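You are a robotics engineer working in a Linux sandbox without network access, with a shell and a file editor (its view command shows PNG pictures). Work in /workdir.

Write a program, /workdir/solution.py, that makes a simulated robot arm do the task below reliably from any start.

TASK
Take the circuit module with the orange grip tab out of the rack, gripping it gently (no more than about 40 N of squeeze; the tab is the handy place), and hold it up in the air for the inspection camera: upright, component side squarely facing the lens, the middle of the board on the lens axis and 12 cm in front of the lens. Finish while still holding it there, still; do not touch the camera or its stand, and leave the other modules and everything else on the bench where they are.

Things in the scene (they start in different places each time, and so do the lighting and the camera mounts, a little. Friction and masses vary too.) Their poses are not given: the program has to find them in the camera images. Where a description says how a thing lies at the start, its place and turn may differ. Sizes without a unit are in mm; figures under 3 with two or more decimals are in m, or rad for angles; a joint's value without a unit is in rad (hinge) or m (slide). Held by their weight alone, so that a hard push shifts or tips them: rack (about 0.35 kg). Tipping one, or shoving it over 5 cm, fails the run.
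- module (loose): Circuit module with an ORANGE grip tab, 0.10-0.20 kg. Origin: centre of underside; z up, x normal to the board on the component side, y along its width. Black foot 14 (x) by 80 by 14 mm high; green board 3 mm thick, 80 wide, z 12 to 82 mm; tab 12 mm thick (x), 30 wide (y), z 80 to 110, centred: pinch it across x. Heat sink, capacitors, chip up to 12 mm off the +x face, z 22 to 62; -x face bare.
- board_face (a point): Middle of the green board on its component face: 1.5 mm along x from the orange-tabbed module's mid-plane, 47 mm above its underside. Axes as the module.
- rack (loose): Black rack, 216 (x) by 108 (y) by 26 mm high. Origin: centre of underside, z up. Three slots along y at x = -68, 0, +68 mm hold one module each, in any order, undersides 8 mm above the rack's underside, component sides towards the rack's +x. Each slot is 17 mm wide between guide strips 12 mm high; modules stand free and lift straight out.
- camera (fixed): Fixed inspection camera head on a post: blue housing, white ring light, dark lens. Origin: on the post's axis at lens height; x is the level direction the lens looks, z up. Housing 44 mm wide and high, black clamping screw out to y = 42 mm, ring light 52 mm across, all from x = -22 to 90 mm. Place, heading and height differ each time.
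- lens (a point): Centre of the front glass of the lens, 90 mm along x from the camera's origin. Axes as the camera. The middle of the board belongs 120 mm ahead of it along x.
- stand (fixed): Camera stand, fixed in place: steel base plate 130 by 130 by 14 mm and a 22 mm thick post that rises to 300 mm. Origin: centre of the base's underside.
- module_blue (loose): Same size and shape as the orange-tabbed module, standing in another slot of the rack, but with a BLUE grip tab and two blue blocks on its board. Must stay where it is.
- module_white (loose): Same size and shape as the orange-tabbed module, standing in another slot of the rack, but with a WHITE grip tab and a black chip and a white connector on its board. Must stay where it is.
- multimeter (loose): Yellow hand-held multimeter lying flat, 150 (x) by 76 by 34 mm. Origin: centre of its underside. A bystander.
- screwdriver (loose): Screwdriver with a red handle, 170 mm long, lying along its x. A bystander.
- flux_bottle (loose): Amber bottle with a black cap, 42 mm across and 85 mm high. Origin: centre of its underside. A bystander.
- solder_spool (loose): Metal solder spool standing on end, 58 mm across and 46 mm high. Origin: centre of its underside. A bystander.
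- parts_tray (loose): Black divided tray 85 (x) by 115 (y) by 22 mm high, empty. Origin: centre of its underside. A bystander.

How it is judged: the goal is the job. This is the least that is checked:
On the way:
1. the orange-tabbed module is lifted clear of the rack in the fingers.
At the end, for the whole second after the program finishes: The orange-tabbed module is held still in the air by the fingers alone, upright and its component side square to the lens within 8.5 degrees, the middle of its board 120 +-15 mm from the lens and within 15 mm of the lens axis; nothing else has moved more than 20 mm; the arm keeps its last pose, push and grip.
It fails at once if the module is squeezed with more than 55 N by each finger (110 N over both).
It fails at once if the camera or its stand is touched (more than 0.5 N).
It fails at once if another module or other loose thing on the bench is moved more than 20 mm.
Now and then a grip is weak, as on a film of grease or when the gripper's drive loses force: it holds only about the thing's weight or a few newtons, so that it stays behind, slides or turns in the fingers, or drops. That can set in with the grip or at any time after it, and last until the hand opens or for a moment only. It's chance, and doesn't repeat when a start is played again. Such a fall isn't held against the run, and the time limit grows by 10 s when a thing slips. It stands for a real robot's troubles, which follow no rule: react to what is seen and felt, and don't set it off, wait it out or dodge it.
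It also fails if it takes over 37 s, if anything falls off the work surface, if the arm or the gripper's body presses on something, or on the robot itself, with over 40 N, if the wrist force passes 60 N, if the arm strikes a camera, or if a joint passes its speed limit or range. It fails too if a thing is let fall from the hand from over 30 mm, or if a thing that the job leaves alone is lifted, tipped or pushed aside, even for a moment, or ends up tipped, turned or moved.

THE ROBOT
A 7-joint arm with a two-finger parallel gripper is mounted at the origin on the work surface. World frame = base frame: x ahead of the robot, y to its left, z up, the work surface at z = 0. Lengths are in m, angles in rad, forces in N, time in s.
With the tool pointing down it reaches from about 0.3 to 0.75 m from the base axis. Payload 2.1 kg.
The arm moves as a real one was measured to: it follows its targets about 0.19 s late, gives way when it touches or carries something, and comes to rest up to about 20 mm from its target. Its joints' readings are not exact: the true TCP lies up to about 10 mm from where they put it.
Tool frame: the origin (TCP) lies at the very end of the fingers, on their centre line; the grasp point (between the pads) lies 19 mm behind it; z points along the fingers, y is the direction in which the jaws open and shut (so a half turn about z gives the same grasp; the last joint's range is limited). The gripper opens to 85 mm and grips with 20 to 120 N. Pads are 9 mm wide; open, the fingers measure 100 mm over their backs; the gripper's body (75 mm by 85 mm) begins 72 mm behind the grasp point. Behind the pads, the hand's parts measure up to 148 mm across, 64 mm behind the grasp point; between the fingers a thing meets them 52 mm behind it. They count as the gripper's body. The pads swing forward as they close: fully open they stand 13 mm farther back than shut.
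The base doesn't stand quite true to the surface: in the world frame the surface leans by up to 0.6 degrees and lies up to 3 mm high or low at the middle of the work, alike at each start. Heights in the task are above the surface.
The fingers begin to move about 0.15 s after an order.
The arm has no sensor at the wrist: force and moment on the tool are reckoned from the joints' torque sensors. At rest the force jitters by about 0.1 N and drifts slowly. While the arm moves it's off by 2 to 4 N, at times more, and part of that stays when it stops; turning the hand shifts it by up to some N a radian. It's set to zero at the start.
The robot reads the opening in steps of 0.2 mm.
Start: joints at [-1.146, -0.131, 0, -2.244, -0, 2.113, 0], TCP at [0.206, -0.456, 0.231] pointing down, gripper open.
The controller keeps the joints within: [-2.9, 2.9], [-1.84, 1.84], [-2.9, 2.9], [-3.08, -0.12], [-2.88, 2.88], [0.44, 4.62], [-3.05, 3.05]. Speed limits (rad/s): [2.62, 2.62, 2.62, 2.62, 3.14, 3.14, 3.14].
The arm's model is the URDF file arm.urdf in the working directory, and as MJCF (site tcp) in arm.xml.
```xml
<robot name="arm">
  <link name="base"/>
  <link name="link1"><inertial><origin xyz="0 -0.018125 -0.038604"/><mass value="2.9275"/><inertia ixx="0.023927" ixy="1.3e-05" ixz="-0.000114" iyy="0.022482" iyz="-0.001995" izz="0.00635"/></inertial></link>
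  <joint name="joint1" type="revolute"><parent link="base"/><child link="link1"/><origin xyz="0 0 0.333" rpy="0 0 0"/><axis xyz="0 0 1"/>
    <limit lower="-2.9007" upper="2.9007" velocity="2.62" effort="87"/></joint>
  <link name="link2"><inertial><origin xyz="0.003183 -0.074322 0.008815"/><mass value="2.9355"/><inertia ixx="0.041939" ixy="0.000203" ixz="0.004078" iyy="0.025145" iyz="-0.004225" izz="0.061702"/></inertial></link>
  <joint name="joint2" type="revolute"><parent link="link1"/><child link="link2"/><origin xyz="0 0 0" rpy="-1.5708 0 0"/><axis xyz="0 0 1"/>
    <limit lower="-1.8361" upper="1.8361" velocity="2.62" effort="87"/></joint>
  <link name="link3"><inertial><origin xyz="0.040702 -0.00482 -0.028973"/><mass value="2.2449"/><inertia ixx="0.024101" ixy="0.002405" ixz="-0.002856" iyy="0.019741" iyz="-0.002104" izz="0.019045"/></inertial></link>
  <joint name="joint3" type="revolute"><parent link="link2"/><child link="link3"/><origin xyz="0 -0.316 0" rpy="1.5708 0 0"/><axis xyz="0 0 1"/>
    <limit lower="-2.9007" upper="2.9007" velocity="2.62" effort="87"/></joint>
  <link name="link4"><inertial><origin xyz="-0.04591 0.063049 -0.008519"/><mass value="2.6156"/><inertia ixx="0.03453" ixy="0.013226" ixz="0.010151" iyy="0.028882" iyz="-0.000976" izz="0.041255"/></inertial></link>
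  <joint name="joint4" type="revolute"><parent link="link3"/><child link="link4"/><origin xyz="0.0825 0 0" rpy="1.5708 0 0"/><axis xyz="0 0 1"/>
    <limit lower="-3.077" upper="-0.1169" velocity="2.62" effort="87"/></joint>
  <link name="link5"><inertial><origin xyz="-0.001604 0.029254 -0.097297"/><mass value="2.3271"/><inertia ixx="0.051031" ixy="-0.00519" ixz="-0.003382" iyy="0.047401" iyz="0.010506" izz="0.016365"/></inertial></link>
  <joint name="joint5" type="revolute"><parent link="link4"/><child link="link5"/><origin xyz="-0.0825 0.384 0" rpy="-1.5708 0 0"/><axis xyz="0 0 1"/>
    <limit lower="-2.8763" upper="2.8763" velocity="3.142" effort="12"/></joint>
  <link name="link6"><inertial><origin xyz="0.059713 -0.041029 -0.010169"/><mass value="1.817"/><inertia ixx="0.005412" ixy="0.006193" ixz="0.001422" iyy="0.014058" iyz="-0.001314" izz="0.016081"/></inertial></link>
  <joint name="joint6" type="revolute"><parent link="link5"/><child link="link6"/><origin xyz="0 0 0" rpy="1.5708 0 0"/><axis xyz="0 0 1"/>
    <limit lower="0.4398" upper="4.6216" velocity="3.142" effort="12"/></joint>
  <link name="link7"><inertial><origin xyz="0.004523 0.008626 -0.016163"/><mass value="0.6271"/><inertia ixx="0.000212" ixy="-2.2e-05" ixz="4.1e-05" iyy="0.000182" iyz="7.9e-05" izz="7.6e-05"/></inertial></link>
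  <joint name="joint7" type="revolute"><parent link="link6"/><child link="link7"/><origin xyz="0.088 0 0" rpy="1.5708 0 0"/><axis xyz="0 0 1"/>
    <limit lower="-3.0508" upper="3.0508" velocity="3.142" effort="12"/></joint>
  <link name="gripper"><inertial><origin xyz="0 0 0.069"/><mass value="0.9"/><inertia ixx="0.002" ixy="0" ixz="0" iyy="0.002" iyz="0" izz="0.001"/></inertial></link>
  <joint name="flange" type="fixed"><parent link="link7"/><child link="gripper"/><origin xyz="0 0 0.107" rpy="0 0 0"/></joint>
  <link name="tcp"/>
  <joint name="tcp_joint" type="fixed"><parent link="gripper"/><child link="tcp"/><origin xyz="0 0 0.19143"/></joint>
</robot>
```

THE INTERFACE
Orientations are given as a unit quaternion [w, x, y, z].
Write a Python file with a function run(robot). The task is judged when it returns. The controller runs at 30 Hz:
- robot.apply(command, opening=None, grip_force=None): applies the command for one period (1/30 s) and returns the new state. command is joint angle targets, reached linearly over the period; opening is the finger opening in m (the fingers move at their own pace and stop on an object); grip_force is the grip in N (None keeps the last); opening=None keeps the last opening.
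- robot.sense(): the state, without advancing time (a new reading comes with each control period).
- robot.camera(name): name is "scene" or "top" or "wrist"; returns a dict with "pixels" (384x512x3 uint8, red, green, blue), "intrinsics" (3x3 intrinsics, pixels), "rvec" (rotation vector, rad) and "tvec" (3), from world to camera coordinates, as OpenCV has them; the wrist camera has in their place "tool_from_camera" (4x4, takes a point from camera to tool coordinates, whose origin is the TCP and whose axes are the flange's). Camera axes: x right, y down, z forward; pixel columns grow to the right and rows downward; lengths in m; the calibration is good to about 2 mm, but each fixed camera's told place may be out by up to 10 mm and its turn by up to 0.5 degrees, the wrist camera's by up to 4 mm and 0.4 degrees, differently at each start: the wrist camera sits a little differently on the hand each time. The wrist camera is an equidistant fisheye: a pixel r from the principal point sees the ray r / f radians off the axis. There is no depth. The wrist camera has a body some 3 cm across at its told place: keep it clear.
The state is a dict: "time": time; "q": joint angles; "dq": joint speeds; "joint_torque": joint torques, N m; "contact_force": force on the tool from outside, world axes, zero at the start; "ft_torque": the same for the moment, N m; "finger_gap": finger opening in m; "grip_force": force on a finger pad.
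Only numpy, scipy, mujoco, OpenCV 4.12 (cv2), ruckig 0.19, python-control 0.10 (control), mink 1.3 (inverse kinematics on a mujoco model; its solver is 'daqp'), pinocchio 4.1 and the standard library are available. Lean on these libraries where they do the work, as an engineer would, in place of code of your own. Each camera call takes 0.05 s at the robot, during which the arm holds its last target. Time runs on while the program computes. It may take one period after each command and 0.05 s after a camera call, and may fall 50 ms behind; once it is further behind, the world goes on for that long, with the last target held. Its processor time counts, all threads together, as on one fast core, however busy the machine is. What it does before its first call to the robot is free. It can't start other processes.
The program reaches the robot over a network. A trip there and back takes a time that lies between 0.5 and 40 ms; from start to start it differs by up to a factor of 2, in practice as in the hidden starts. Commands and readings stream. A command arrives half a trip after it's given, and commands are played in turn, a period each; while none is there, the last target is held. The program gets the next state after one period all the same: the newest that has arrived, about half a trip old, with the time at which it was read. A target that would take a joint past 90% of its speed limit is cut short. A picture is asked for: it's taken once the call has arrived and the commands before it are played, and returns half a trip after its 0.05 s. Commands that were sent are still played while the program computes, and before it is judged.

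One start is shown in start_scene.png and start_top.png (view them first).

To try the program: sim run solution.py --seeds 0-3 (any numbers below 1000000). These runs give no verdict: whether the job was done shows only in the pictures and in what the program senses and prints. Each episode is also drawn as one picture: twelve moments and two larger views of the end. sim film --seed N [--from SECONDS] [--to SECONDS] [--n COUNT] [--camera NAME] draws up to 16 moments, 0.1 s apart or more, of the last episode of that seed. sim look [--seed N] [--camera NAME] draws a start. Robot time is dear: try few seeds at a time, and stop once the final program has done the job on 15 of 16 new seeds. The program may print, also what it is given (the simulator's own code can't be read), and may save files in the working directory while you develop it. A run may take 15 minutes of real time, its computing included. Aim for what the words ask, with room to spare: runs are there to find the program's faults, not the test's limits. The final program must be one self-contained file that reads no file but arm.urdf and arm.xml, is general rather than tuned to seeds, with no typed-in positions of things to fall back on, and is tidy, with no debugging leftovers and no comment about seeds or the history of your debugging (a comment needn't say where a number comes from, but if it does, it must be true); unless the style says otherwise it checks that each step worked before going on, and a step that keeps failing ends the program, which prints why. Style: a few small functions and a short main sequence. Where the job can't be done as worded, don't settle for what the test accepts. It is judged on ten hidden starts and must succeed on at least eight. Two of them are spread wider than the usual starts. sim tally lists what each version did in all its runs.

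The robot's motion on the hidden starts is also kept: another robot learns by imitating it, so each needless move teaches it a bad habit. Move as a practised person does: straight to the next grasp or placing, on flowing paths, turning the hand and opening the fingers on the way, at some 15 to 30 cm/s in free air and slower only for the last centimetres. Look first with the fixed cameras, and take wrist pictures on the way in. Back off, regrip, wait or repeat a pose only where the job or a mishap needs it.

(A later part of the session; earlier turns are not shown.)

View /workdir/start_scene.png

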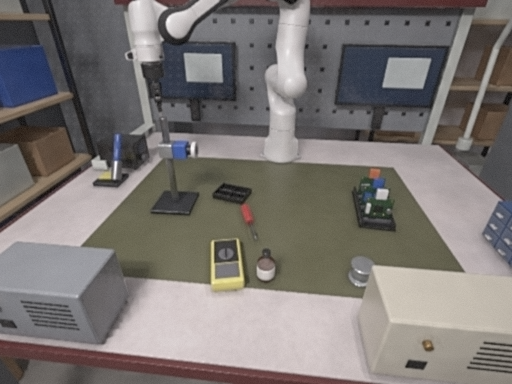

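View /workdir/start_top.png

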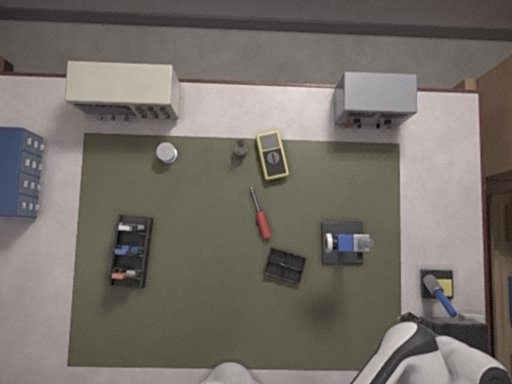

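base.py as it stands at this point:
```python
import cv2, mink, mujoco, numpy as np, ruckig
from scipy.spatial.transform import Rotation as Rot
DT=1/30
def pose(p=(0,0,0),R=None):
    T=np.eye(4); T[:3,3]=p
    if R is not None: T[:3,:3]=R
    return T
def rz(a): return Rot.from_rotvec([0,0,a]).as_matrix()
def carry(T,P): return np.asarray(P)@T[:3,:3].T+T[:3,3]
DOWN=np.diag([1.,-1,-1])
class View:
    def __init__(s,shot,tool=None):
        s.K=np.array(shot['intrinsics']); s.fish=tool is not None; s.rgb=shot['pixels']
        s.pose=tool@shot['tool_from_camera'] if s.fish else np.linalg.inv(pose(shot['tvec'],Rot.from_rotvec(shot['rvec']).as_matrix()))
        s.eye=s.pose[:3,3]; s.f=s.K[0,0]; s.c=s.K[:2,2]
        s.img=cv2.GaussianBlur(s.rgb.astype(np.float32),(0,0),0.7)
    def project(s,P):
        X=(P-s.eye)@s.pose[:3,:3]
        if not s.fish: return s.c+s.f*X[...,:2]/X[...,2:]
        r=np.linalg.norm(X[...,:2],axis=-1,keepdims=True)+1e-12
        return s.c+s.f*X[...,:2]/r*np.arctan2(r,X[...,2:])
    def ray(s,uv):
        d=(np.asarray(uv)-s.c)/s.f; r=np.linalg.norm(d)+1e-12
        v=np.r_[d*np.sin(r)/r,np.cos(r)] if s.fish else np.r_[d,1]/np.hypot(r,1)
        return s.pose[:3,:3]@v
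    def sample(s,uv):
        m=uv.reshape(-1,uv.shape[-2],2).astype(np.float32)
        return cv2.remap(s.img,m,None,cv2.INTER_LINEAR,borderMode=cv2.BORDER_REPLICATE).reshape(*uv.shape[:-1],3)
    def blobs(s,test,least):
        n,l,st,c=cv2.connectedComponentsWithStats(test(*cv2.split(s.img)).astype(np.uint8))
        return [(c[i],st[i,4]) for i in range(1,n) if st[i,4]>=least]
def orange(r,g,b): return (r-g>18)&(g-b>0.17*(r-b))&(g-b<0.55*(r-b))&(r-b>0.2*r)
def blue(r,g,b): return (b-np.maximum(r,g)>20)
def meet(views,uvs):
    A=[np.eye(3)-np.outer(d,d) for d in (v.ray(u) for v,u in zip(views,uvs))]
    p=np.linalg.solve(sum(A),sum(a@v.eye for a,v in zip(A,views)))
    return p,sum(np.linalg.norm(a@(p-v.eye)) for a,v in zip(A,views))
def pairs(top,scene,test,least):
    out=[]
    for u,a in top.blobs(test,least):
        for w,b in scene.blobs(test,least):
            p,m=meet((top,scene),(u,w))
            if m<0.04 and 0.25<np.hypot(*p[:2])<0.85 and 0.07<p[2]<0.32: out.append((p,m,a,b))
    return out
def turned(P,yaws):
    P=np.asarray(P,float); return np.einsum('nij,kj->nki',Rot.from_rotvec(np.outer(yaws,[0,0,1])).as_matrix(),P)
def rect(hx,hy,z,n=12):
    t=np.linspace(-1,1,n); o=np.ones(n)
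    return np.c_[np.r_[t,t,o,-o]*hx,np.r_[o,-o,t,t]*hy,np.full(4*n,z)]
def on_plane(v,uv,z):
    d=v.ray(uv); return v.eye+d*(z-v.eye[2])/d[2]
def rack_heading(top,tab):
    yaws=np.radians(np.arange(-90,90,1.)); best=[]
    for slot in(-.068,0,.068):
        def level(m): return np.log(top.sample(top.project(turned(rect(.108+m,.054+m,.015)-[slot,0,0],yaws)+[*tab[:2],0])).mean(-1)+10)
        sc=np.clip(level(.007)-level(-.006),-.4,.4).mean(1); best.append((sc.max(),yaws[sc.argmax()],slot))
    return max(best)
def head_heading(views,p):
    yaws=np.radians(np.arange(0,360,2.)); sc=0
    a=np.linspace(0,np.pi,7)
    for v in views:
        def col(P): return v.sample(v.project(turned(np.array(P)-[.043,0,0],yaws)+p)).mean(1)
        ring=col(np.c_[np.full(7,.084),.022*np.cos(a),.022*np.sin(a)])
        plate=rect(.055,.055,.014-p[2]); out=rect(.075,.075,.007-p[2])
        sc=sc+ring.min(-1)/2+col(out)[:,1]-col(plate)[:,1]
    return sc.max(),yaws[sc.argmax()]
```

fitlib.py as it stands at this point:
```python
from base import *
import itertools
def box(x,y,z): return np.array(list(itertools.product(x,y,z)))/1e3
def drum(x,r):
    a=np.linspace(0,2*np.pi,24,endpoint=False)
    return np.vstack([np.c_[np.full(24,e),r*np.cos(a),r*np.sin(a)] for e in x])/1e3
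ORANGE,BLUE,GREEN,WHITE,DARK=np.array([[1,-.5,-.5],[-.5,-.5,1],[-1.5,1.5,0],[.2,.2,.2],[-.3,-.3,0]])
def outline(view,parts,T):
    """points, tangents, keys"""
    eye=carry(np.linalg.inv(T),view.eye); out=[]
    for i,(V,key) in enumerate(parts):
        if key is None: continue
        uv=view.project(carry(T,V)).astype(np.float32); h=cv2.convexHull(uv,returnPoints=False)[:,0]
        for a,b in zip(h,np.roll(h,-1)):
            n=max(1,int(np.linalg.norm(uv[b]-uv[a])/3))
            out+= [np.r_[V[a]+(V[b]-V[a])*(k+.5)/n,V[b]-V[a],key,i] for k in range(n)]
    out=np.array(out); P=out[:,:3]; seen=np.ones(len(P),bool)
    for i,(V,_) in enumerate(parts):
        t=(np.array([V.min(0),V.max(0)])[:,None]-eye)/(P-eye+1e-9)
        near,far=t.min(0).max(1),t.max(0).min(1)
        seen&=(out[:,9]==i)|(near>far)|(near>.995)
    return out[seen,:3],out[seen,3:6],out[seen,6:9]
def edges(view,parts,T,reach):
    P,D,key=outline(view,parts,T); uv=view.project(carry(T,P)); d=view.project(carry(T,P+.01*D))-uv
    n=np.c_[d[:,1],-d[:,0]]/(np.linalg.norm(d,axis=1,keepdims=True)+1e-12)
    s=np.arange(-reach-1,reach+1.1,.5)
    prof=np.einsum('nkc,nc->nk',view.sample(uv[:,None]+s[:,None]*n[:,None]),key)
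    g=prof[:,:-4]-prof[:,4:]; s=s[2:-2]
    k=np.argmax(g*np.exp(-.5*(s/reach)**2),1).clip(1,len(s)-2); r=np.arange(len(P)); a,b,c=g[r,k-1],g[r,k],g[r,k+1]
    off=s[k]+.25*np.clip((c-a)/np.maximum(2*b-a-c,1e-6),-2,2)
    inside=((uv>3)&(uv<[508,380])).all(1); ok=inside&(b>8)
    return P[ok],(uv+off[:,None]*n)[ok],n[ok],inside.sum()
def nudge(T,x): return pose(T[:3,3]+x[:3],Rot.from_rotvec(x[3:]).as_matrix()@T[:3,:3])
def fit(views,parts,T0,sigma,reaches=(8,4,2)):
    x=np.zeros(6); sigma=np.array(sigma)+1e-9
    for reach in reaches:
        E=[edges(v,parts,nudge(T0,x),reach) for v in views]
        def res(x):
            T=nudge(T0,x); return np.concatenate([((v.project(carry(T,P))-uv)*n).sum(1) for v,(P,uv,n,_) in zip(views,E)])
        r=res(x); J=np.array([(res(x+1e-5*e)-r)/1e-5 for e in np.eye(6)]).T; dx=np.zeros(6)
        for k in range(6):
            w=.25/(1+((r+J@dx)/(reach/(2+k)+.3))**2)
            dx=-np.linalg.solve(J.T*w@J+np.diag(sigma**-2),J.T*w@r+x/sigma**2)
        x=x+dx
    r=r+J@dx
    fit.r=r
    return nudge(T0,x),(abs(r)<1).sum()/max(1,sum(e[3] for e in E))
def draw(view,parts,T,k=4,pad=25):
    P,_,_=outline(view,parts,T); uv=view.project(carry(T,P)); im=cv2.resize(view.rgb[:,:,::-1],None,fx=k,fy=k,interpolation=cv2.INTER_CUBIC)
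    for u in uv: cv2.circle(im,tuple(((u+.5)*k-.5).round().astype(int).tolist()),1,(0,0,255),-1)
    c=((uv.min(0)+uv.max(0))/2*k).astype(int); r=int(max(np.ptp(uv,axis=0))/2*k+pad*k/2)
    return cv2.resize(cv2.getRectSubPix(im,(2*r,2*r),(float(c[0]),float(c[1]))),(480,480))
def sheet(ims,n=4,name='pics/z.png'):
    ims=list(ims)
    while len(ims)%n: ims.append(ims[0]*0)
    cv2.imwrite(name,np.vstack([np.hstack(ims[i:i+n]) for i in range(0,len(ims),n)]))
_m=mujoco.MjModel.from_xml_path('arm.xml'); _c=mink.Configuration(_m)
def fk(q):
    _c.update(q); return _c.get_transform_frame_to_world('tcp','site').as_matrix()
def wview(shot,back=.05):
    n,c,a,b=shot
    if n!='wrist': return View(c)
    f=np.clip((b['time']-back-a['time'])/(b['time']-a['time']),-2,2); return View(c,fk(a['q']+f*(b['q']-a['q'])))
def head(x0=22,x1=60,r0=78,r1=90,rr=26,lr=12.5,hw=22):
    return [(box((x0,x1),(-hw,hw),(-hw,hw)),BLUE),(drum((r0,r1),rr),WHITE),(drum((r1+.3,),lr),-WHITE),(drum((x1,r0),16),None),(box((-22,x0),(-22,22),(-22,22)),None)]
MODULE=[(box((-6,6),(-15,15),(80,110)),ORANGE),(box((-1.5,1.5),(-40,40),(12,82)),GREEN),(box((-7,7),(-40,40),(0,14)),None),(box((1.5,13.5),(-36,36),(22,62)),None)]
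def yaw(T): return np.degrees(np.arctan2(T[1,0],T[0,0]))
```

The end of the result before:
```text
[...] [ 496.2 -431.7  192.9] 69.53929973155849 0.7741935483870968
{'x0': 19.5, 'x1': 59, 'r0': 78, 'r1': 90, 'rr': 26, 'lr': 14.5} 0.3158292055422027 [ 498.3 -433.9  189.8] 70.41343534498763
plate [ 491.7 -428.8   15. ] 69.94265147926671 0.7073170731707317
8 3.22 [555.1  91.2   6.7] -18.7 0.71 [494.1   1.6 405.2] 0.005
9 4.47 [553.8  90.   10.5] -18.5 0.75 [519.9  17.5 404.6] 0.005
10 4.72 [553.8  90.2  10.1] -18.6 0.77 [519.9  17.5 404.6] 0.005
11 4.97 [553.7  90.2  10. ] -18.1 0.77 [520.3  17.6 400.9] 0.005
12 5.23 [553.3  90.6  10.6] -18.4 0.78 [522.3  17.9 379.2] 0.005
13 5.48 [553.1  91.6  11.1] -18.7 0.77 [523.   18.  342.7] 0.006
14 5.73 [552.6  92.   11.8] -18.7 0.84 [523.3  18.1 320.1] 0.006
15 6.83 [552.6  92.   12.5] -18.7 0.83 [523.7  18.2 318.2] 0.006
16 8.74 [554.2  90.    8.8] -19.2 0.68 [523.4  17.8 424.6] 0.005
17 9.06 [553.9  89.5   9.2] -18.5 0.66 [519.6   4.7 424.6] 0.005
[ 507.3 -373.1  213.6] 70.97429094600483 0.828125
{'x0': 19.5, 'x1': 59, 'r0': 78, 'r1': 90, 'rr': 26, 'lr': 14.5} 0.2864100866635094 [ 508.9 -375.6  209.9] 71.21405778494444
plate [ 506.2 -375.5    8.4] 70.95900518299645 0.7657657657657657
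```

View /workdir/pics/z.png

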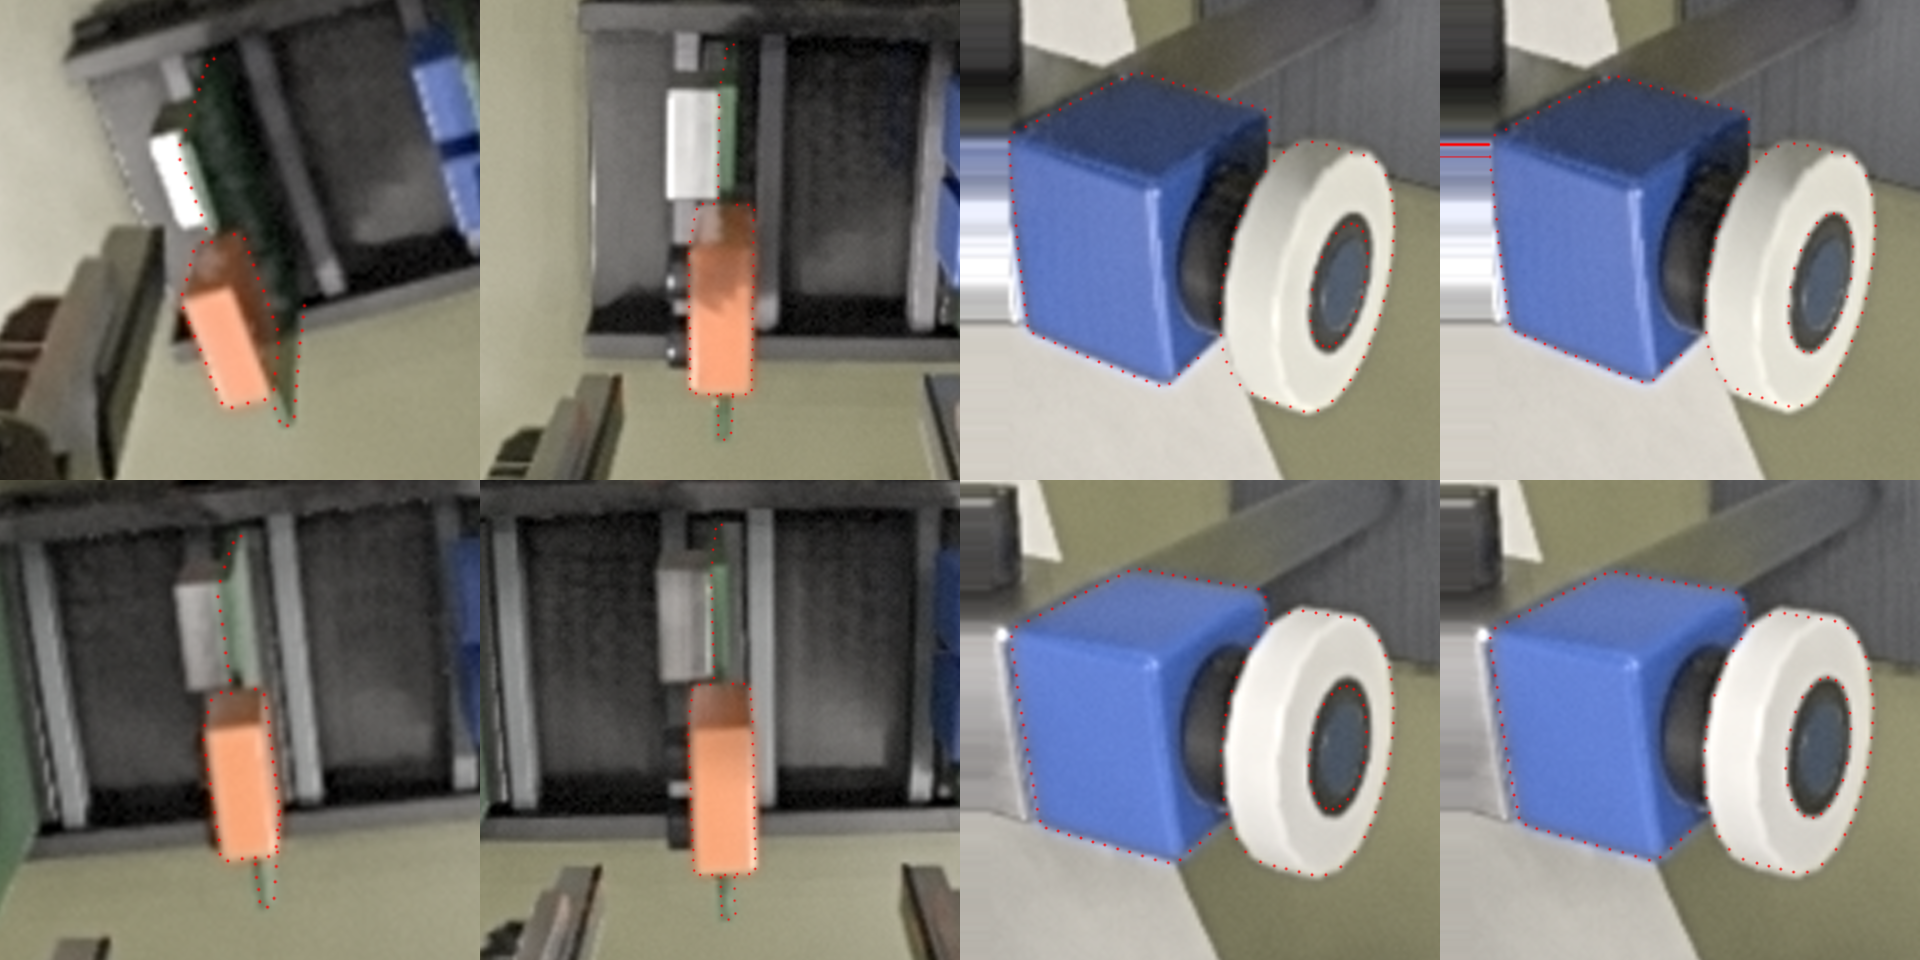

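```bash
cd /workdir; cat > t3.py <<'E'
from fitlib import *; import pickle,time
np.set_printoptions(precision=1,suppress=True,linewidth=200)
H=head(20,60,78,90,26,15); PL=[(box((-65,65),(-65,65),(0,14)),DARK)]
for f,tab,y,ii in(('e462',[.4685,.2115],.075,(10,16)),('e553',[.5538,.0903],-.32,(9,15))):
    log,shots=pickle.load(open(f'data/{f}.pkl','rb'))
    T,q=fit([wview(shots[i]) for i in ii],MODULE,pose([*tab,.01],rz(y)),[.02,.02,.02,0,0,.05]); print(T[:3,3]*1e3,q)
    for i in ii:
      for parts in (MODULE[:1],):
        T2,q=fit([wview(shots[i])],parts,T,[.02,.02,.02,0,0,.05],(3,2,2)); print('   tab only',T2[:3,3]*1e3,q)
ims=[]
def heading(top,p):
    yaws=np.radians(np.arange(0,360,3.)); a=np.linspace(.3,np.pi-.3,5)
    def col(P): return top.sample(top.project(turned(np.array(P)-[.04,0,0],yaws)+p))
    ring=col(np.c_[np.full(5,.085),.024*np.cos(a),.024*np.sin(a)]).min(-1).mean(1)
    neck=col([[.067,y,.016] for y in(-.008,0,.008)]).max(-1).mean(1)
    c=col([[x,y,.022] for x in(-.015,.012) for y in(-.016,.016)]); 
    sc=ring-neck+.5*(c[...,2].mean(1)-neck)
    return sc.max(),yaws[sc.argmax()]
for s in range(16):
    d=pickle.load(open(f'data/s{s}.pkl','rb')); top,sc=View(d['top']),View(d['scene'])
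    best=[]
    for p,*_ in pairs(top,sc,blue,50):
        t=time.time()
        p1=on_plane(top,top.project(p),p[2]); 
        k,y=heading(top,p); T,q=fit([top,sc],H,pose(p-rz(y)@[.04,0,0],rz(y)),[.02,.02,.02,0,0,.2],(5,3,2))
        best.append((q,k,y,T))
    print(s,[(round(float(b[0]),2),round(float(b[1]))) for b in best]); q,k,y,T=max(best,key=lambda b:b[0])
    S,q2=fit([top],PL,pose([*T[:2,3],0],T[:3,:3]),[.02,.02,0,0,0,.2],(6,4,2))
    T1,q1=fit([top],H,T,[.02,.02,.002,0,0,.2],(3,2))
    print('   ',round(np.degrees(y)),T[:3,3]*1e3,round(yaw(T),1),'toponly',round(yaw(T1),1),'plate',S[:3,3]*1e3,round(yaw(S),1),round(q2,2),round(time.time()-t,3))
    if s<6: ims+=[draw(top,H,T),draw(sc,H,T)]
sheet(ims)
E
python t3.py
```

View /workdir/pics/z.png

```text
[467.9 209.3  18.9] 0.6129032258064516
   tab only [469.  209.2  15.6] 0.96875
   tab only [467.6 211.1  15.3] 0.9574468085106383
[552.1  89.8  16.8] 0.5806451612903226
   tab only [553.1  89.   14.7] 1.0
   tab only [552.2  91.5  13.7] 1.0
0 [(0.7, 180), (0.39, 9)]
    72 [ 507.3 -356.3  222.4] 71.2 toponly 71.1 plate [ 505.  -354.3    0. ] 71.4 0.52 0.016
1 [(0.16, 27), (0.51, 17), (0.27, 17)]
    261 [ 556.1 -310.3  216.1] -93.2 toponly -92.1 plate [ 551.5 -301.5   -0. ] -96.9 0.26 0.016
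2 [(0.33, 26), (0.17, 53), (0.43, 165)]
    84 [ 585.9 -403.3  215.8] 88.3 toponly 86.0 plate [ 581.2 -414.     0. ] 85.8 0.46 0.016
3 [(0.47, 180), (0.18, 37), (0.24, 40)]
    72 [ 502.1 -422.2  185.6] 77.2 toponly 73.1 plate [ 494.7 -424.     0. ] 72.8 0.39 0.015
4 [(0.38, 40), (0.13, 49)]
    93 [ 571.3 -421.3  184.3] 93.1 toponly 98.1 plate [ 573.6 -417.2    0. ] 97.4 0.72 0.016
5 [(0.22, 46), (0.44, 72), (0.17, 24)]
    90 [ 470.7 -342.5  178.1] 88.2 toponly 92.1 plate [ 471.7 -342.3    0. ] 92.9 0.72 0.015
6 [(0.69, 114), (0.23, 22)]
    93 [ 443.3 -426.5  201.4] 94.7 toponly 95.3 plate [ 443.5 -426.9    0. ] 94.8 0.61 0.016
7 [(0.56, 170), (0.2, 30), (0.14, 42)]
    78 [ 544.2 -385.   176.9] 81.5 toponly 77.0 plate [ 541.5 -389.     0. ] 78.1 0.59 0.015
8 [(0.51, 169)]
    105 [ 479.5 -483.   182.5] 106.3 toponly 105.6 plate [ 483.5 -478.8    0. ] 105.3 0.72 0.015
9 [(0.62, 182), (0.21, 44)]
    84 [ 500.7 -430.1  233.9] 86.0 toponly 83.7 plate [ 495.7 -430.7    0. ] 81.4 0.65 0.016
10 [(0.51, 194), (0.13, 22)]
    105 [ 538.5 -351.4  200.8] 106.4 toponly 104.6 plate [ 536.4 -352.2    0. ] 104.4 0.41 0.016
11 [(0.56, 44), (0.19, 39), (0.2, 44)]
    72 [ 595.9 -357.6  191.5] 74.4 toponly 77.8 plate [ 592.8 -355.4    0. ] 74.3 0.26 0.015
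12 [(0.57, 76), (0.21, 33), (0.24, 38)]
    90 [ 547.9 -442.5  219.4] 95.0 toponly 97.3 plate [ 547.2 -436.     0. ] 95.8 0.7 0.015
13 [(0.66, 153), (0.18, 23)]
    102 [ 521.3 -342.4  221.1] 102.0 toponly 101.5 plate [ 519.7 -342.6    0. ] 100.8 0.43 0.016
14 [(0.15, 55), (0.51, 64), (0.15, 44)]
    282 [ 528.8 -370.5  208.5] -77.4 toponly -75.7 plate [ 522.5 -363.7   -0. ] -76.5 0.15 0.016
15 [(0.17, 35), (0.61, 174), (0.25, 13)]
    105 [ 485.1 -334.1  211.9] 105.8 toponly 105.6 plate [ 480.3 -329.2    0. ] 106.6 0.61 0.016
```

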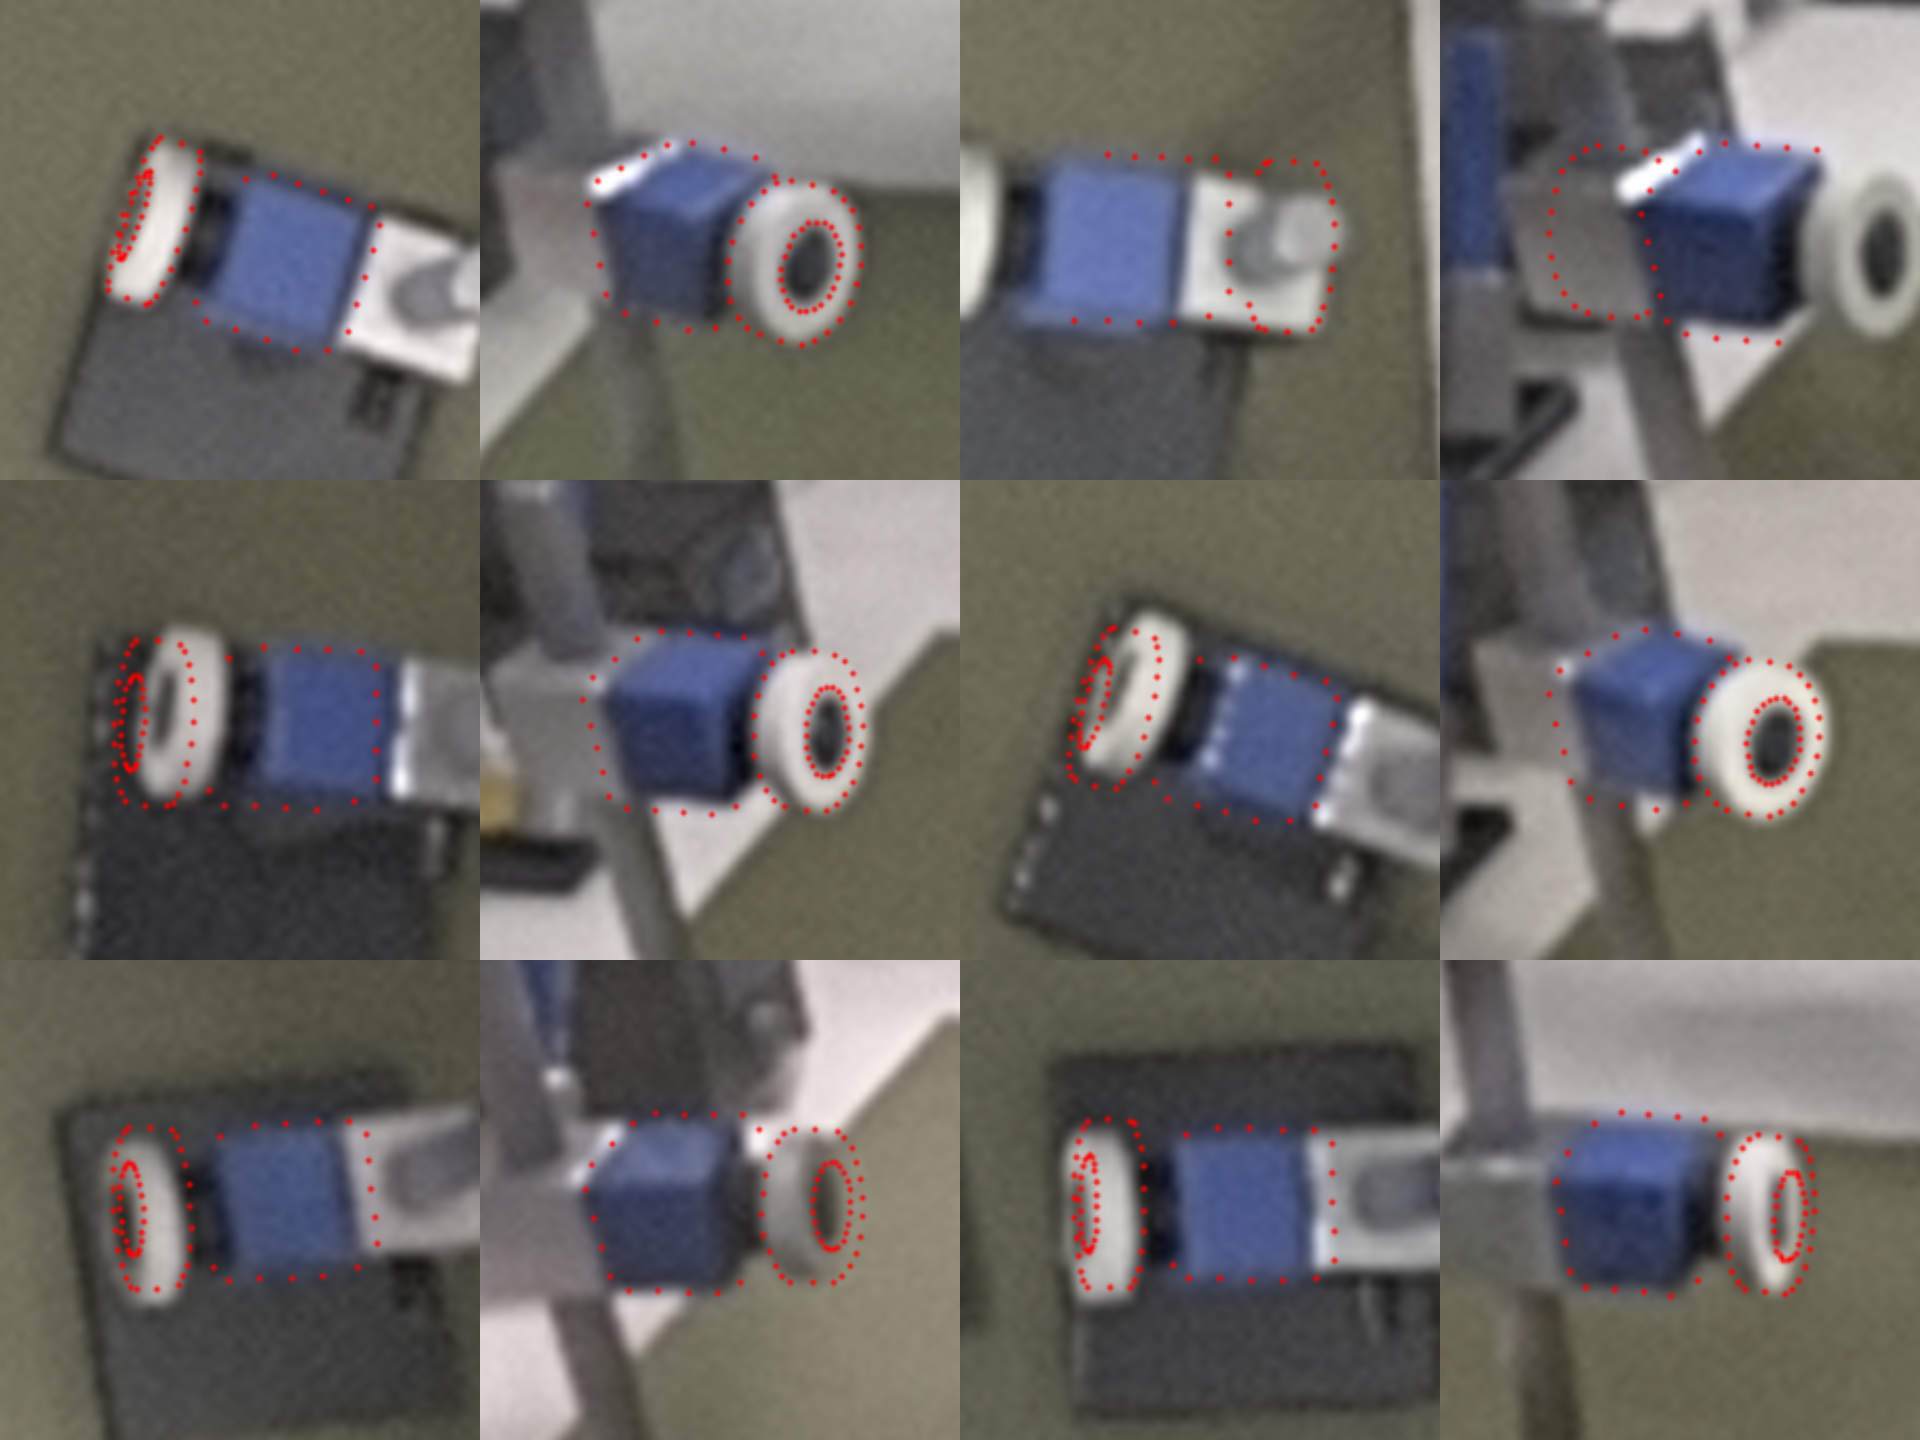

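```bash
cd /workdir; cat > solution.py <<'E'
"""Take the orange-tabbed module from its rack and hold it before the inspection camera."""
import itertools

import cv2
import mink
import mujoco
import numpy as np
import ruckig
from scipy.spatial.transform import Rotation

cv2.setNumThreads(1)

PERIOD = 1 / 30
SHUTTER = 0.05          # time a camera call takes
SQUEEZE = 32.0
OPENING = 0.05
FAST, SLOW = 0.27, 0.13
POST_TOP = 0.30
UP = np.array([0.0, 0.0, 1.0])


class Failure(Exception):
    """The job cannot go on."""


# ---------------------------------------------------------------- geometry

def pose(at=(0, 0, 0), turn=(0, 0, 0)):
    """4x4 pose from a position and a rotation vector."""
    T = np.eye(4)
    T[:3, :3], T[:3, 3] = Rotation.from_rotvec(turn).as_matrix(), at
    return T


def inverse(T):
    return np.linalg.inv(T)


def place(T, points):
    return np.asarray(points) @ T[:3, :3].T + T[:3, 3]


def nudged(T, step):
    """T shifted by step[:3] and turned about its own origin by step[3:], along world axes."""
    moved = pose(turn=step[3:]) @ T
    moved[:3, 3] = T[:3, 3] + step[:3]
    return moved


def offset(start, end):
    """The step that nudges start onto end."""
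    turn = Rotation.from_matrix(end[:3, :3] @ start[:3, :3].T)
    return np.r_[end[:3, 3] - start[:3, 3], turn.as_rotvec()]


def spun(points, yaws):
    """The points turned about z by each of the yaws."""
    return np.einsum("nij,kj->nki", Rotation.from_rotvec(np.outer(yaws, UP)).as_matrix(), points)


def grid(xs, ys, zs):
    """All combinations of coordinates given in mm; two values per axis make a box."""
    return np.array(list(itertools.product(xs, ys, zs))) / 1000


def drum(xs, radius):
    """Circles about the x axis, in mm."""
    angles = np.linspace(0, 2 * np.pi, 24, endpoint=False)
    return np.array([(x, radius * np.cos(a), radius * np.sin(a)) for x in xs for a in angles]) / 1000


# A shape is a list of convex parts, each with the RGB weights that set it off from its
# surroundings. Parts without weights only hide others.
ORANGE, BLUE, GREEN, WHITE = np.array([[1, -.5, -.5], [-.5, -.5, 1], [-1.5, 1.5, 0], [.2, .2, .2]])
MODULE = [(grid((-6, 6), (-15, 15), (80, 110)), ORANGE),
          (grid((-1.5, 1.5), (-40, 40), (12, 82)), GREEN),
          (grid((-7, 7), (-40, 40), (0, 14)), None)]
HEAD = [(grid((20, 59.5), (-22, 22), (-22, 22)), BLUE),
        (drum((78, 90), 26), WHITE),
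        (drum((90.3,), 14.5), -WHITE),
        (drum((60, 78), 16), None),
        (grid((-22, 20), (-22, 22), (-22, 22)), None)]
PLATE = [(grid((-65, 65), (-65, 65), (0, 14)), np.array([-.4, -.4, .4]))]
TAB = np.array([0, 0, 0.1])             # a point in the tab, module frame
HOUSING = np.array([0.04, 0, 0])        # middle of the blue housing, head frame
HALF_TURN = pose(turn=np.pi * UP)
PINCH = pose((0, 0, 0.076), (np.pi / np.sqrt(2), np.pi / np.sqrt(2), 0))    # tool in module frame
ON_SHOW = pose((0.09 + 0.12 + 0.0015, 0, -0.047)) @ HALF_TURN               # module in head frame


# ---------------------------------------------------------------- pictures

class View:
    """A picture and the place it was taken from; tool is given for the wrist camera."""

    def __init__(self, shot, tool=None):
        self.tool = tool
        self.pose = (inverse(pose(shot["tvec"], shot["rvec"])) if tool is None
                     else tool @ shot["tool_from_camera"])
        self.eye = self.pose[:3, 3]
        K = np.asarray(shot["intrinsics"])
        self.focal, self.centre = K[0, 0], K[:2, 2]
        self.image = cv2.GaussianBlur(shot["pixels"].astype(np.float32), (0, 0), 0.7)

    def project(self, points):
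        local = (points - self.eye) @ self.pose[:3, :3]
        side, depth = local[..., :2], local[..., 2:]
        if self.tool is None:
            return self.centre + self.focal * side / depth
        radius = np.linalg.norm(side, axis=-1, keepdims=True) + 1e-12
        return self.centre + self.focal * side / radius * np.arctan2(radius, depth)

    def at_height(self, pixel, z):
        """The point at height z that is seen at the pixel."""
        side = (pixel - self.centre) / self.focal
        radius = np.linalg.norm(side) + 1e-12
        ray = self.pose[:3, :3] @ np.r_[side, 1 if self.tool is None else radius / np.tan(radius)]
        return self.eye + ray * (z - self.eye[2]) / ray[2]

    def inside(self, pixels):
        return ((pixels > 3) & (pixels < np.array(self.image.shape[1::-1]) - 4)).all(-1)

    def sample(self, pixels):
        table = pixels.reshape(-1, pixels.shape[-2], 2).astype(np.float32)
        rgb = cv2.remap(self.image, table, None, cv2.INTER_LINEAR, borderMode=cv2.BORDER_REPLICATE)
        return rgb.reshape(*pixels.shape[:-1], 3)

    def colours(self, points):
        return self.sample(self.project(points))

    def blobs(self, test, least):
        """Centres of the patches of at least so many pixels that pass the colour test."""
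        mask = test(*cv2.split(self.image)).astype(np.uint8)
        _, _, stats, centres = cv2.connectedComponentsWithStats(mask)
        return centres[1:][stats[1:, cv2.CC_STAT_AREA] >= least]


def is_orange(r, g, b):
    return (r - g > 16) & (g - b > 0.17 * (r - b)) & (g - b < 0.55 * (r - b)) & (r - b > 0.17 * r)


def is_blue(r, g, b):
    return b - np.maximum(r, g) > 18


def triangulate(views, points):
    """Where the lines of sight from each view to its point meet, and by how much they miss."""
    rays = [(p - v.eye) / np.linalg.norm(p - v.eye) for v, p in zip(views, points)]
    across = [np.eye(3) - np.outer(r, r) for r in rays]
    point = np.linalg.solve(sum(across), sum(a @ v.eye for a, v in zip(across, views)))
    return point, sum(np.linalg.norm(a @ (point - v.eye)) for a, v in zip(across, views))


def outline(view, shape, T):
    """Unhidden points on the parts' silhouettes (shape frame), their tangents and colour weights."""
    rows = []
    for index, (corners, colour) in enumerate(shape):
        if colour is None:
            continue
        pixels = view.project(place(T, corners)).astype(np.float32)
        hull = cv2.convexHull(pixels, returnPoints=False)[:, 0]
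        for a, b in zip(hull, np.roll(hull, -1)):
            count = int(np.clip(np.linalg.norm(pixels[b] - pixels[a]) / 3, 1, 40))
            along = (np.arange(count)[:, None] + 0.5) / count
            edge = corners[b] - corners[a]
            rows.append(np.c_[corners[a] + along * edge, np.tile(np.r_[edge, colour, index], (count, 1))])
    rows = np.vstack(rows)
    eye = place(inverse(T), view.eye)
    for index, (corners, _) in enumerate(shape):
        cuts = (np.array([corners.min(0), corners.max(0)])[:, None] - eye) / (rows[:, :3] - eye + 1e-9)
        enter, leave = cuts.min(0).max(1), cuts.max(0).min(1)
        rows = rows[(rows[:, 9] == index) | (enter > leave) | (enter > 0.995)]
    return rows[:, :3], rows[:, 3:6], rows[:, 6:9]


def match_edges(view, shape, T, reach):
    """Pair outline points with the colour edge found within reach pixels along their normals."""
    points, tangents, colours = outline(view, shape, T)
    pixels = view.project(place(T, points))
    along = view.project(place(T, points + 0.01 * tangents)) - pixels
    normals = along[:, ::-1] * [1, -1] / (np.linalg.norm(along, axis=1, keepdims=True) + 1e-12)
    steps = np.arange(-reach - 1, reach + 1.1, 0.5)
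    profile = np.einsum("nkc,nc->nk", view.sample(pixels[:, None] + steps[:, None] * normals[:, None]), colours)
    fall, steps = profile[:, :-4] - profile[:, 4:], steps[2:-2]
    peak = np.argmax(fall * np.exp(-0.5 * (steps / reach) ** 2), 1).clip(1, len(steps) - 2)
    before, top, after = (fall[np.arange(len(peak)), peak + k] for k in (-1, 0, 1))
    shift = steps[peak] + 0.25 * np.clip((after - before) / np.maximum(2 * top - before - after, 1e-6), -2, 2)
    found = view.inside(pixels) & (top > 6)
    return points[found], (pixels + shift[:, None] * normals)[found], normals[found], len(points)


def fit(view, shape, guess, doubt, reaches=(8, 4, 2)):
    """Refine a pose, uncertain by doubt (world axes); also return the share of the outline confirmed."""
    step, stiffness = np.zeros(6), (np.asarray(doubt) + 1e-6) ** -2
    for reach in reaches:
        points, edges, normals, total = match_edges(view, shape, nudged(guess, step), reach)
        misses = [((view.project(place(nudged(guess, step + probe), points)) - edges) * normals).sum(1)
                  for probe in 1e-5 * np.eye(7, 6, -1)]
        miss, slope = misses[0], (np.array(misses[1:]) - misses[0]).T / 1e-5
        change = np.zeros(6)
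        for k in range(2, 8):
            weighted = slope.T * 0.25 / (1 + ((miss + slope @ change) / (reach / k + 0.3)) ** 2)
            change = -np.linalg.solve(weighted @ slope + np.diag(stiffness), weighted @ miss + stiffness * step)
        step = step + change
    return nudged(guess, step), np.sum(abs(miss + slope @ change) < 1) / total


# ---------------------------------------------------------------- finding things

def head_guess(top, scene, pixel):
    """Heading (from above) and height (from the side) of a head whose housing is at this top pixel."""
    yaws = np.radians(np.arange(0, 360, 3))
    housing = top.at_height(pixel, 0.7 * POST_TOP)
    ring, barrel = (np.log(top.colours(spun(points - HOUSING, yaws) + housing).mean(-1) + 10)
                    for points in (grid((85,), (-18, -9, 0, 9, 18), (18,)), grid((67,), (-9, 0, 9), (14,))))
    yaw = yaws[np.argmax(ring.mean(1) - barrel.mean(1))]
    guesses = [pose(top.at_height(pixel, z), yaw * UP) @ pose(-HOUSING) for z in np.arange(0.12, POST_TOP, 0.005)]
    body, rim = grid((28, 40, 52), (-14, 14), (-14, 0, 14)), drum((86,), 21)
    return max(guesses, key=lambda T: np.mean(np.minimum(scene.colours(place(T, body)) @ BLUE, 30))
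               + 0.3 * np.mean(scene.colours(place(T, rim)) @ WHITE))


def find_head(top, scene):
    """Pose of the inspection camera: the blue patch that best bears out its shape in both views."""
    found = []
    for pixel in top.blobs(is_blue, 100):
        if 0.25 < np.hypot(*top.at_height(pixel, 0.7 * POST_TOP)[:2]) < 0.95:
            guess = head_guess(top, scene, pixel)
            above, share = fit(top, HEAD, guess, (.01, .01, 0, 0, 0, .15), (4, 3, 2))
            beside, other = fit(scene, HEAD, above, (.015, .015, .015, 0, 0, .02), (7, 4, 3, 2))
            found.append((share + other, above, beside))
    share, above, beside = max(found, key=lambda f: f[0], default=(0, None, None))
    if share < 0.8:
        raise Failure("the inspection camera is not to be seen")
    above[:3, 3] += triangulate((top, scene), (place(above, HOUSING), place(beside, HOUSING)))[0] - place(above, HOUSING)
    return above


def find_tab(top, scene):
    """The orange patch on which both fixed cameras agree."""
    pairs = [triangulate((top, scene), (top.at_height(a, 0), scene.at_height(b, 0)))
             for a in top.blobs(is_orange, 25) for b in scene.blobs(is_orange, 25)]
    pairs = [(miss + abs(p[2] - 0.11), p) for p, miss in pairs if 0.25 < np.hypot(*p[:2]) < 0.85]
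    error, point = min(pairs, key=lambda p: p[0], default=(1, None))
    if error > 0.07:
        raise Failure("the orange tab is not to be seen")
    return point


def find_in_rack(top, scene):
    """Pose of the racked module; its heading is that of the dark rectangle around the tab."""
    tab = find_tab(top, scene)
    foot = top.at_height(top.project(tab), 0.114) * [1, 1, 0]
    yaws = np.radians(np.arange(-90, 90))

    def brightness(slot, margin):
        x, y = 108 + margin, 54 + margin
        border = np.r_[grid(np.linspace(-x, x, 16), (-y, y), (15,)), grid((-x, x), np.linspace(-y, y, 8), (15,))]
        return np.log(top.colours(spun(border - [slot, 0, 0], yaws) + foot).mean(-1) + 10)

    contrast = [np.clip(brightness(s, 7) - brightness(s, -6), -0.4, 0.4).mean(1) for s in (-0.068, 0, 0.068)]
    return pose(np.r_[(tab[:2] + foot[:2]) / 2, 0.008], yaws[np.max(contrast, 0).argmax()] * UP)


# ---------------------------------------------------------------- the arm

class Arm:
    """Moves the tool along overlapping strokes, so that one move flows into the next."""

    LEAD = 0.13         # of the arm's lag, the part that is commanded ahead
    DELAY = 0.07        # the part that remains
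    FRICTION = np.array([.009, .010, .008, .012, .008, .016, .014])     # lag of a creeping joint

    def __init__(self, robot):
        model = mujoco.MjModel.from_xml_path("arm.xml")
        self.plan, self.scratch = mink.Configuration(model), mink.Configuration(model)
        self.reach = mink.FrameTask("tcp", "site", position_cost=1.0, orientation_cost=0.3)
        self.posture = mink.PostureTask(model, cost=[0, 0, 0.02, 0, 0, 0, 0])
        self.limits = [mink.ConfigurationLimit(model, min_distance_from_limits=0.1)]
        self.robot, self.state = robot, robot.sense()
        self.plan.update(self.state["q"])
        self.posture.set_target(self.state["q"])
        self.goal = self.aim = self.tool()
        self.strokes, self.history = [], [self.plan.q] * 3
        self.clock, self.ticked = 0.0, self.state["time"]
        self.speed, self.trim, self.sense = np.zeros((3, 7))
        self.opening = None

    def tool(self, q=None):
        self.scratch.update(self.state["q"] if q is None else q)
        return self.scratch.get_transform_frame_to_world("tcp", "site").as_matrix()

    def move(self, goal, speed):
        """Add a stroke from the last goal to this one, starting now."""
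        step = offset(self.goal, goal)
        length = max(np.linalg.norm(step[:3]), 0.2 * np.linalg.norm(step[3:]), 1e-5)
        wish, profile = ruckig.InputParameter(1), ruckig.Trajectory(1)
        wish.target_position, wish.max_velocity = [length], [speed]
        wish.max_acceleration, wish.max_jerk = [0.55], [2.0]
        ruckig.Ruckig(1).calculate(wish, profile)
        self.strokes.append((self.clock, profile, length, step))
        self.goal = goal

    def setpoint(self, time):
        T = self.goal
        for begun, profile, length, step in reversed(self.strokes):
            done = profile.at_time(min(time - begun, profile.duration))[0][0] / length
            T = nudged(T, (done - 1) * step)
        return T

    def step(self, ahead=0.0):
        """One period: follow the strokes, making up for the joints' lag, friction and sag."""
        elapsed = np.clip(self.state["time"] - self.ticked, PERIOD, 3 * PERIOD)
        self.ticked, self.clock = self.state["time"], self.clock + elapsed
        self.strokes = [s for s in self.strokes if self.clock - s[0] < s[1].duration]
        self.aim, last = self.setpoint(self.clock), self.plan.q
        self.reach.set_target(mink.SE3.from_matrix(self.aim))
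        for _ in range(2):
            change = mink.solve_ik(self.plan, [self.reach, self.posture], 1.0, "daqp", 1e-5, limits=self.limits)
            self.plan.integrate_inplace(change, 1.0)
        q = self.plan.q
        self.speed = (q - last) / elapsed
        self.sense = np.clip(self.sense + (q - last) / 0.002, -1, 1)
        error = q - (self.DELAY + PERIOD) * self.speed - self.state["q"]
        self.trim = np.clip(self.trim + 2.5 * PERIOD * error.clip(-0.01, 0.01), -0.04, 0.04)
        command = q + (self.LEAD + ahead) * self.speed + self.FRICTION * self.sense + self.trim + 0.5 * error
        self.state = self.robot.apply(command, self.opening, SQUEEZE)

    def wait(self, seconds):
        for _ in range(round(seconds / PERIOD)):
            self.step()

    def to_go(self):
        return np.linalg.norm(self.goal[:3, 3] - self.tool()[:3, 3])

    def wrist_view(self):
        self.step(ahead=SHUTTER / 2)
        shot = self.robot.camera("wrist")
        self.state = self.robot.sense()
        return View(shot, self.tool(self.state["q"] - SHUTTER * self.state["dq"]))

    def fixed_views(self):
        return [View(self.robot.camera(name)) for name in ("top", "scene")]


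# ---------------------------------------------------------------- the job

def raised(T, height):
    return nudged(T, np.r_[0, 0, height, 0, 0, 0])


def sight_module(view, module):
    """The module's pose as the wrist camera sees it, or None."""
    tab = place(module, TAB)
    seen = [view.at_height(p, tab[2]) - tab for p in view.blobs(is_orange, 150)]
    shift = min(seen, key=np.linalg.norm, default=UP)
    if np.linalg.norm(shift) < 0.04:
        T, share = fit(view, MODULE, nudged(module, np.r_[shift, 0, 0, 0]), (.01, .01, .01, 0, 0, .06))
        print("  mod %.2f"%share, np.round(T[:3,3]*1e3,1), np.round(view.tool[:3,3]*1e3,1))
        if share > 0.5:
            return T


def reach(arm, module):
    arm.opening = OPENING
    arm.move(raised(module @ PINCH, 0.12), FAST)
    while arm.to_go() > 0.07:
        arm.step()
    arm.move(module @ PINCH, SLOW)
    while arm.strokes:
        seen = sight_module(arm.wrist_view(), module)
        if seen is not None and arm.to_go() > 0.02:
            module = seen
            arm.move(module @ PINCH, SLOW)
        arm.wait(0.2)
    return module


def run(robot):
    arm = Arm(robot)
    top, scene = arm.fixed_views()
    head, module = find_head(top, scene), find_in_rack(top, scene)
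    module = reach(arm, module)
    sight_module(arm.wrist_view(), module)
    print(offset(arm.tool(), arm.goal))
    arm.opening = 0
    arm.wait(0.7)
    held = inverse(arm.tool()) @ module
    arm.wrist_view()
    arm.move(raised(arm.goal, 0.14), 0.2)
    while arm.to_go() > 0.05:
        arm.wait(0.2)
        arm.wrist_view()
    arm.move(head @ ON_SHOW @ inverse(held), FAST)
    while arm.strokes:
        arm.wait(0.25)
        view = arm.wrist_view()
        if arm.to_go() < 0.08:
            T, share = fit(view, HEAD, head, (.02, .02, .02, 0, 0, .05), (24, 14, 8, 4, 2))
            print("  head %.2f"%share, np.round(offset(head, T)*1e3,1), round(arm.to_go(),3))
            if share > 0.5 and arm.to_go() > 0.01:
                head = T
                arm.move(head @ ON_SHOW @ inverse(held), SLOW)
    arm.wait(0.3)
    arm.wrist_view()
    arm.fixed_views()
E
cat > rec.py <<'E'
import sys,pickle,os; sys.path.insert(0,'/workdir')
import numpy as np
class Rec:
    def __init__(s,r): s.r=r; s.log=[]; s.shots=[]
    def sense(s): return s.r.sense()
    def apply(s,q,opening=None,grip_force=None):
        st=s.r.apply(q,opening,grip_force); s.log.append((np.array(q),st,opening)); return st
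    def camera(s,n):
        a=s.r.sense(); c=s.r.camera(n); s.shots.append((n,c,a,s.r.sense())); return c
def record(robot,fn):
    r=Rec(robot)
    try: fn(r)
    finally:
        k='%d'%abs(int(s0(r)*1e7)); pickle.dump((r.log,r.shots),open(f'data/k{k}.pkl','wb')); print('KEY',k)
def s0(r): return r.shots[0][1]['tvec'][0]
E
cat > dev.py <<'E'
import sys; sys.path.insert(0,'/workdir')
import rec, solution
def run(robot): rec.record(robot,solution.run)
E
cat > go.sh <<'E'
#!/bin/bash
sim run $1 --seeds $2 > last.log 2>&1; grep -v -e KEY -e '^seed.*drawn' last.log; grep drawn last.log | tail -1
python - <<'P'
import re,os
for blk in re.split(r'(?=seed \d+:)',open('last.log').read()):
    m=re.match(r'seed (\d+):.*?KEY (\d+)',blk,re.S)
    if m: os.rename(f'data/k{m[2]}.pkl',f'data/r{m[1]}.pkl')
P
E
chmod +x go.sh
cat > t4.py <<'E'
from solution import *; import pickle,time,solution
np.set_printoptions(precision=1,suppress=True,linewidth=200)
yaw=lambda T:round(float(np.degrees(np.arctan2(T[1,0],T[0,0]))),1)
f0=solution.fit; L=[]
def f(*a):
    r=f0(*a); L.append(round(float(r[1]),2)); return r
solution.fit=f
for s in range(16):
    d=pickle.load(open(f'data/s{s}.pkl','rb')); top,sc=View(d['top']),View(d['scene']); L.clear(); t=time.time()
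    h=find_head(top,sc); m=find_in_rack(top,sc); t=time.time()-t
    P=h.copy();P[2,3]=0; P,q=f0(top,PLATE,P,(.02,.02,0,0,0,.1),(6,4,2))
    print(s,h[:3,3]*1e3,yaw(h),'plate',yaw(P),round(q,2),L,m[:3,3]*1e3,yaw(m),round(t,2))
E
python t4.py
```

```text
0 [ 508.6 -356.7  222.8] 72.3 plate 72.2 0.52 [0.0, 0.0, 0.63, 0.76, 0.18, 0.3] [554.2  95.    8. ] -19.0 0.07
1 [ 544.6 -376.1  255.5] 82.8 plate 81.7 0.67 [0.04, 0.0, 0.69, 0.13, 0.21, 0.2] [513.9 146.6   8. ] 21.0 0.07
2 [ 583.5 -406.8  217.1] 85.9 plate 85.8 0.59 [0.76, 0.68, 0.15, 0.0, 0.18, 0.2] [599.9 252.7   8. ] -17.0 0.06
3 [ 498.6 -422.7  187.3] 72.9 plate 71.7 0.57 [0.0, 0.0, 0.77, 0.76, 0.26, 0.16, 0.18, 0.03] [462.1 213.5   8. ] 6.0 0.08
4 [ 579.4 -420.8  187.4] 101.3 plate 98.0 0.76 [0.04, 0.08, 0.67, 0.46, 0.19, 0.11] [541.4  99.9   8. ] -18.0 0.06
5 [ 474.  -343.1  176.6] 92.7 plate 92.6 0.65 [0.03, 0.0, 0.7, 0.86, 0.15, 0.32] [626.5 188.5   8. ] -8.0 0.07
6 [ 444.1 -426.5  201. ] 95.4 plate 95.2 0.69 [0.13, 0.09, 0.77, 0.58, 0.2, 0.15] [560.9 244.2   8. ] -5.0 0.07
7 [ 541.3 -385.8  178.3] 77.7 plate 77.5 0.59 [0.0, 0.0, 0.7, 0.88, 0.11, 0.06, 0.36, 0.3] [616.  112.4   8. ] -8.0 0.08
8 [ 477.7 -482.3  183.3] 105.1 plate 105.3 0.74 [0.15, 0.0, 0.74, 0.52] [490.  238.4   8. ] 10.0 0.05
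9 [ 498.  -429.6  234. ] 83.5 plate 81.6 0.69 [0.04, 0.0, 0.94, 0.73, 0.21, 0.19] [413.7 221.6   8. ] 10.0 0.06
10 [ 537.  -353.1  201. ] 104.6 plate 104.8 0.56 [0.13, 0.05, 0.79, 0.62, 0.18, 0.15] [623.  282.5   8. ] -14.0 0.06
11 [ 600.3 -359.4  190.3] 80.5 plate 80.1 0.38 [0.0, 0.0, 0.65, 0.54, 0.26, 0.22] [582.4  56.8   8. ] -18.0 0.07
12 [ 550.7 -443.1  217.8] 97.8 plate 96.3 0.78 [0.28, 0.0, 0.7, 0.6, 0.25, 0.07, 0.15, 0.31] [394.9 337.7   8. ] -12.0 0.07
13 [ 521.2 -342.2  220.9] 101.6 plate 101.3 0.63 [0.06, 0.0, 0.72, 0.59, 0.18, 0.33] [458.7 185.6   8. ] -11.0 0.06
14 [ 549.6 -452.4  207.2] 105.7 plate 105.5 0.61 [0.12, 0.0, 0.79, 0.62, 0.21, 0.25] [525.7  73.3   8. ] 14.0 0.06
15 [ 484.9 -334.2  212.6] 105.5 plate 106.4 0.61 [0.1, 0.0, 0.57, 0.55, 0.11, 0.15, 0.18, 0.25] [549.  186.6   8. ] -18.0 0.07
```

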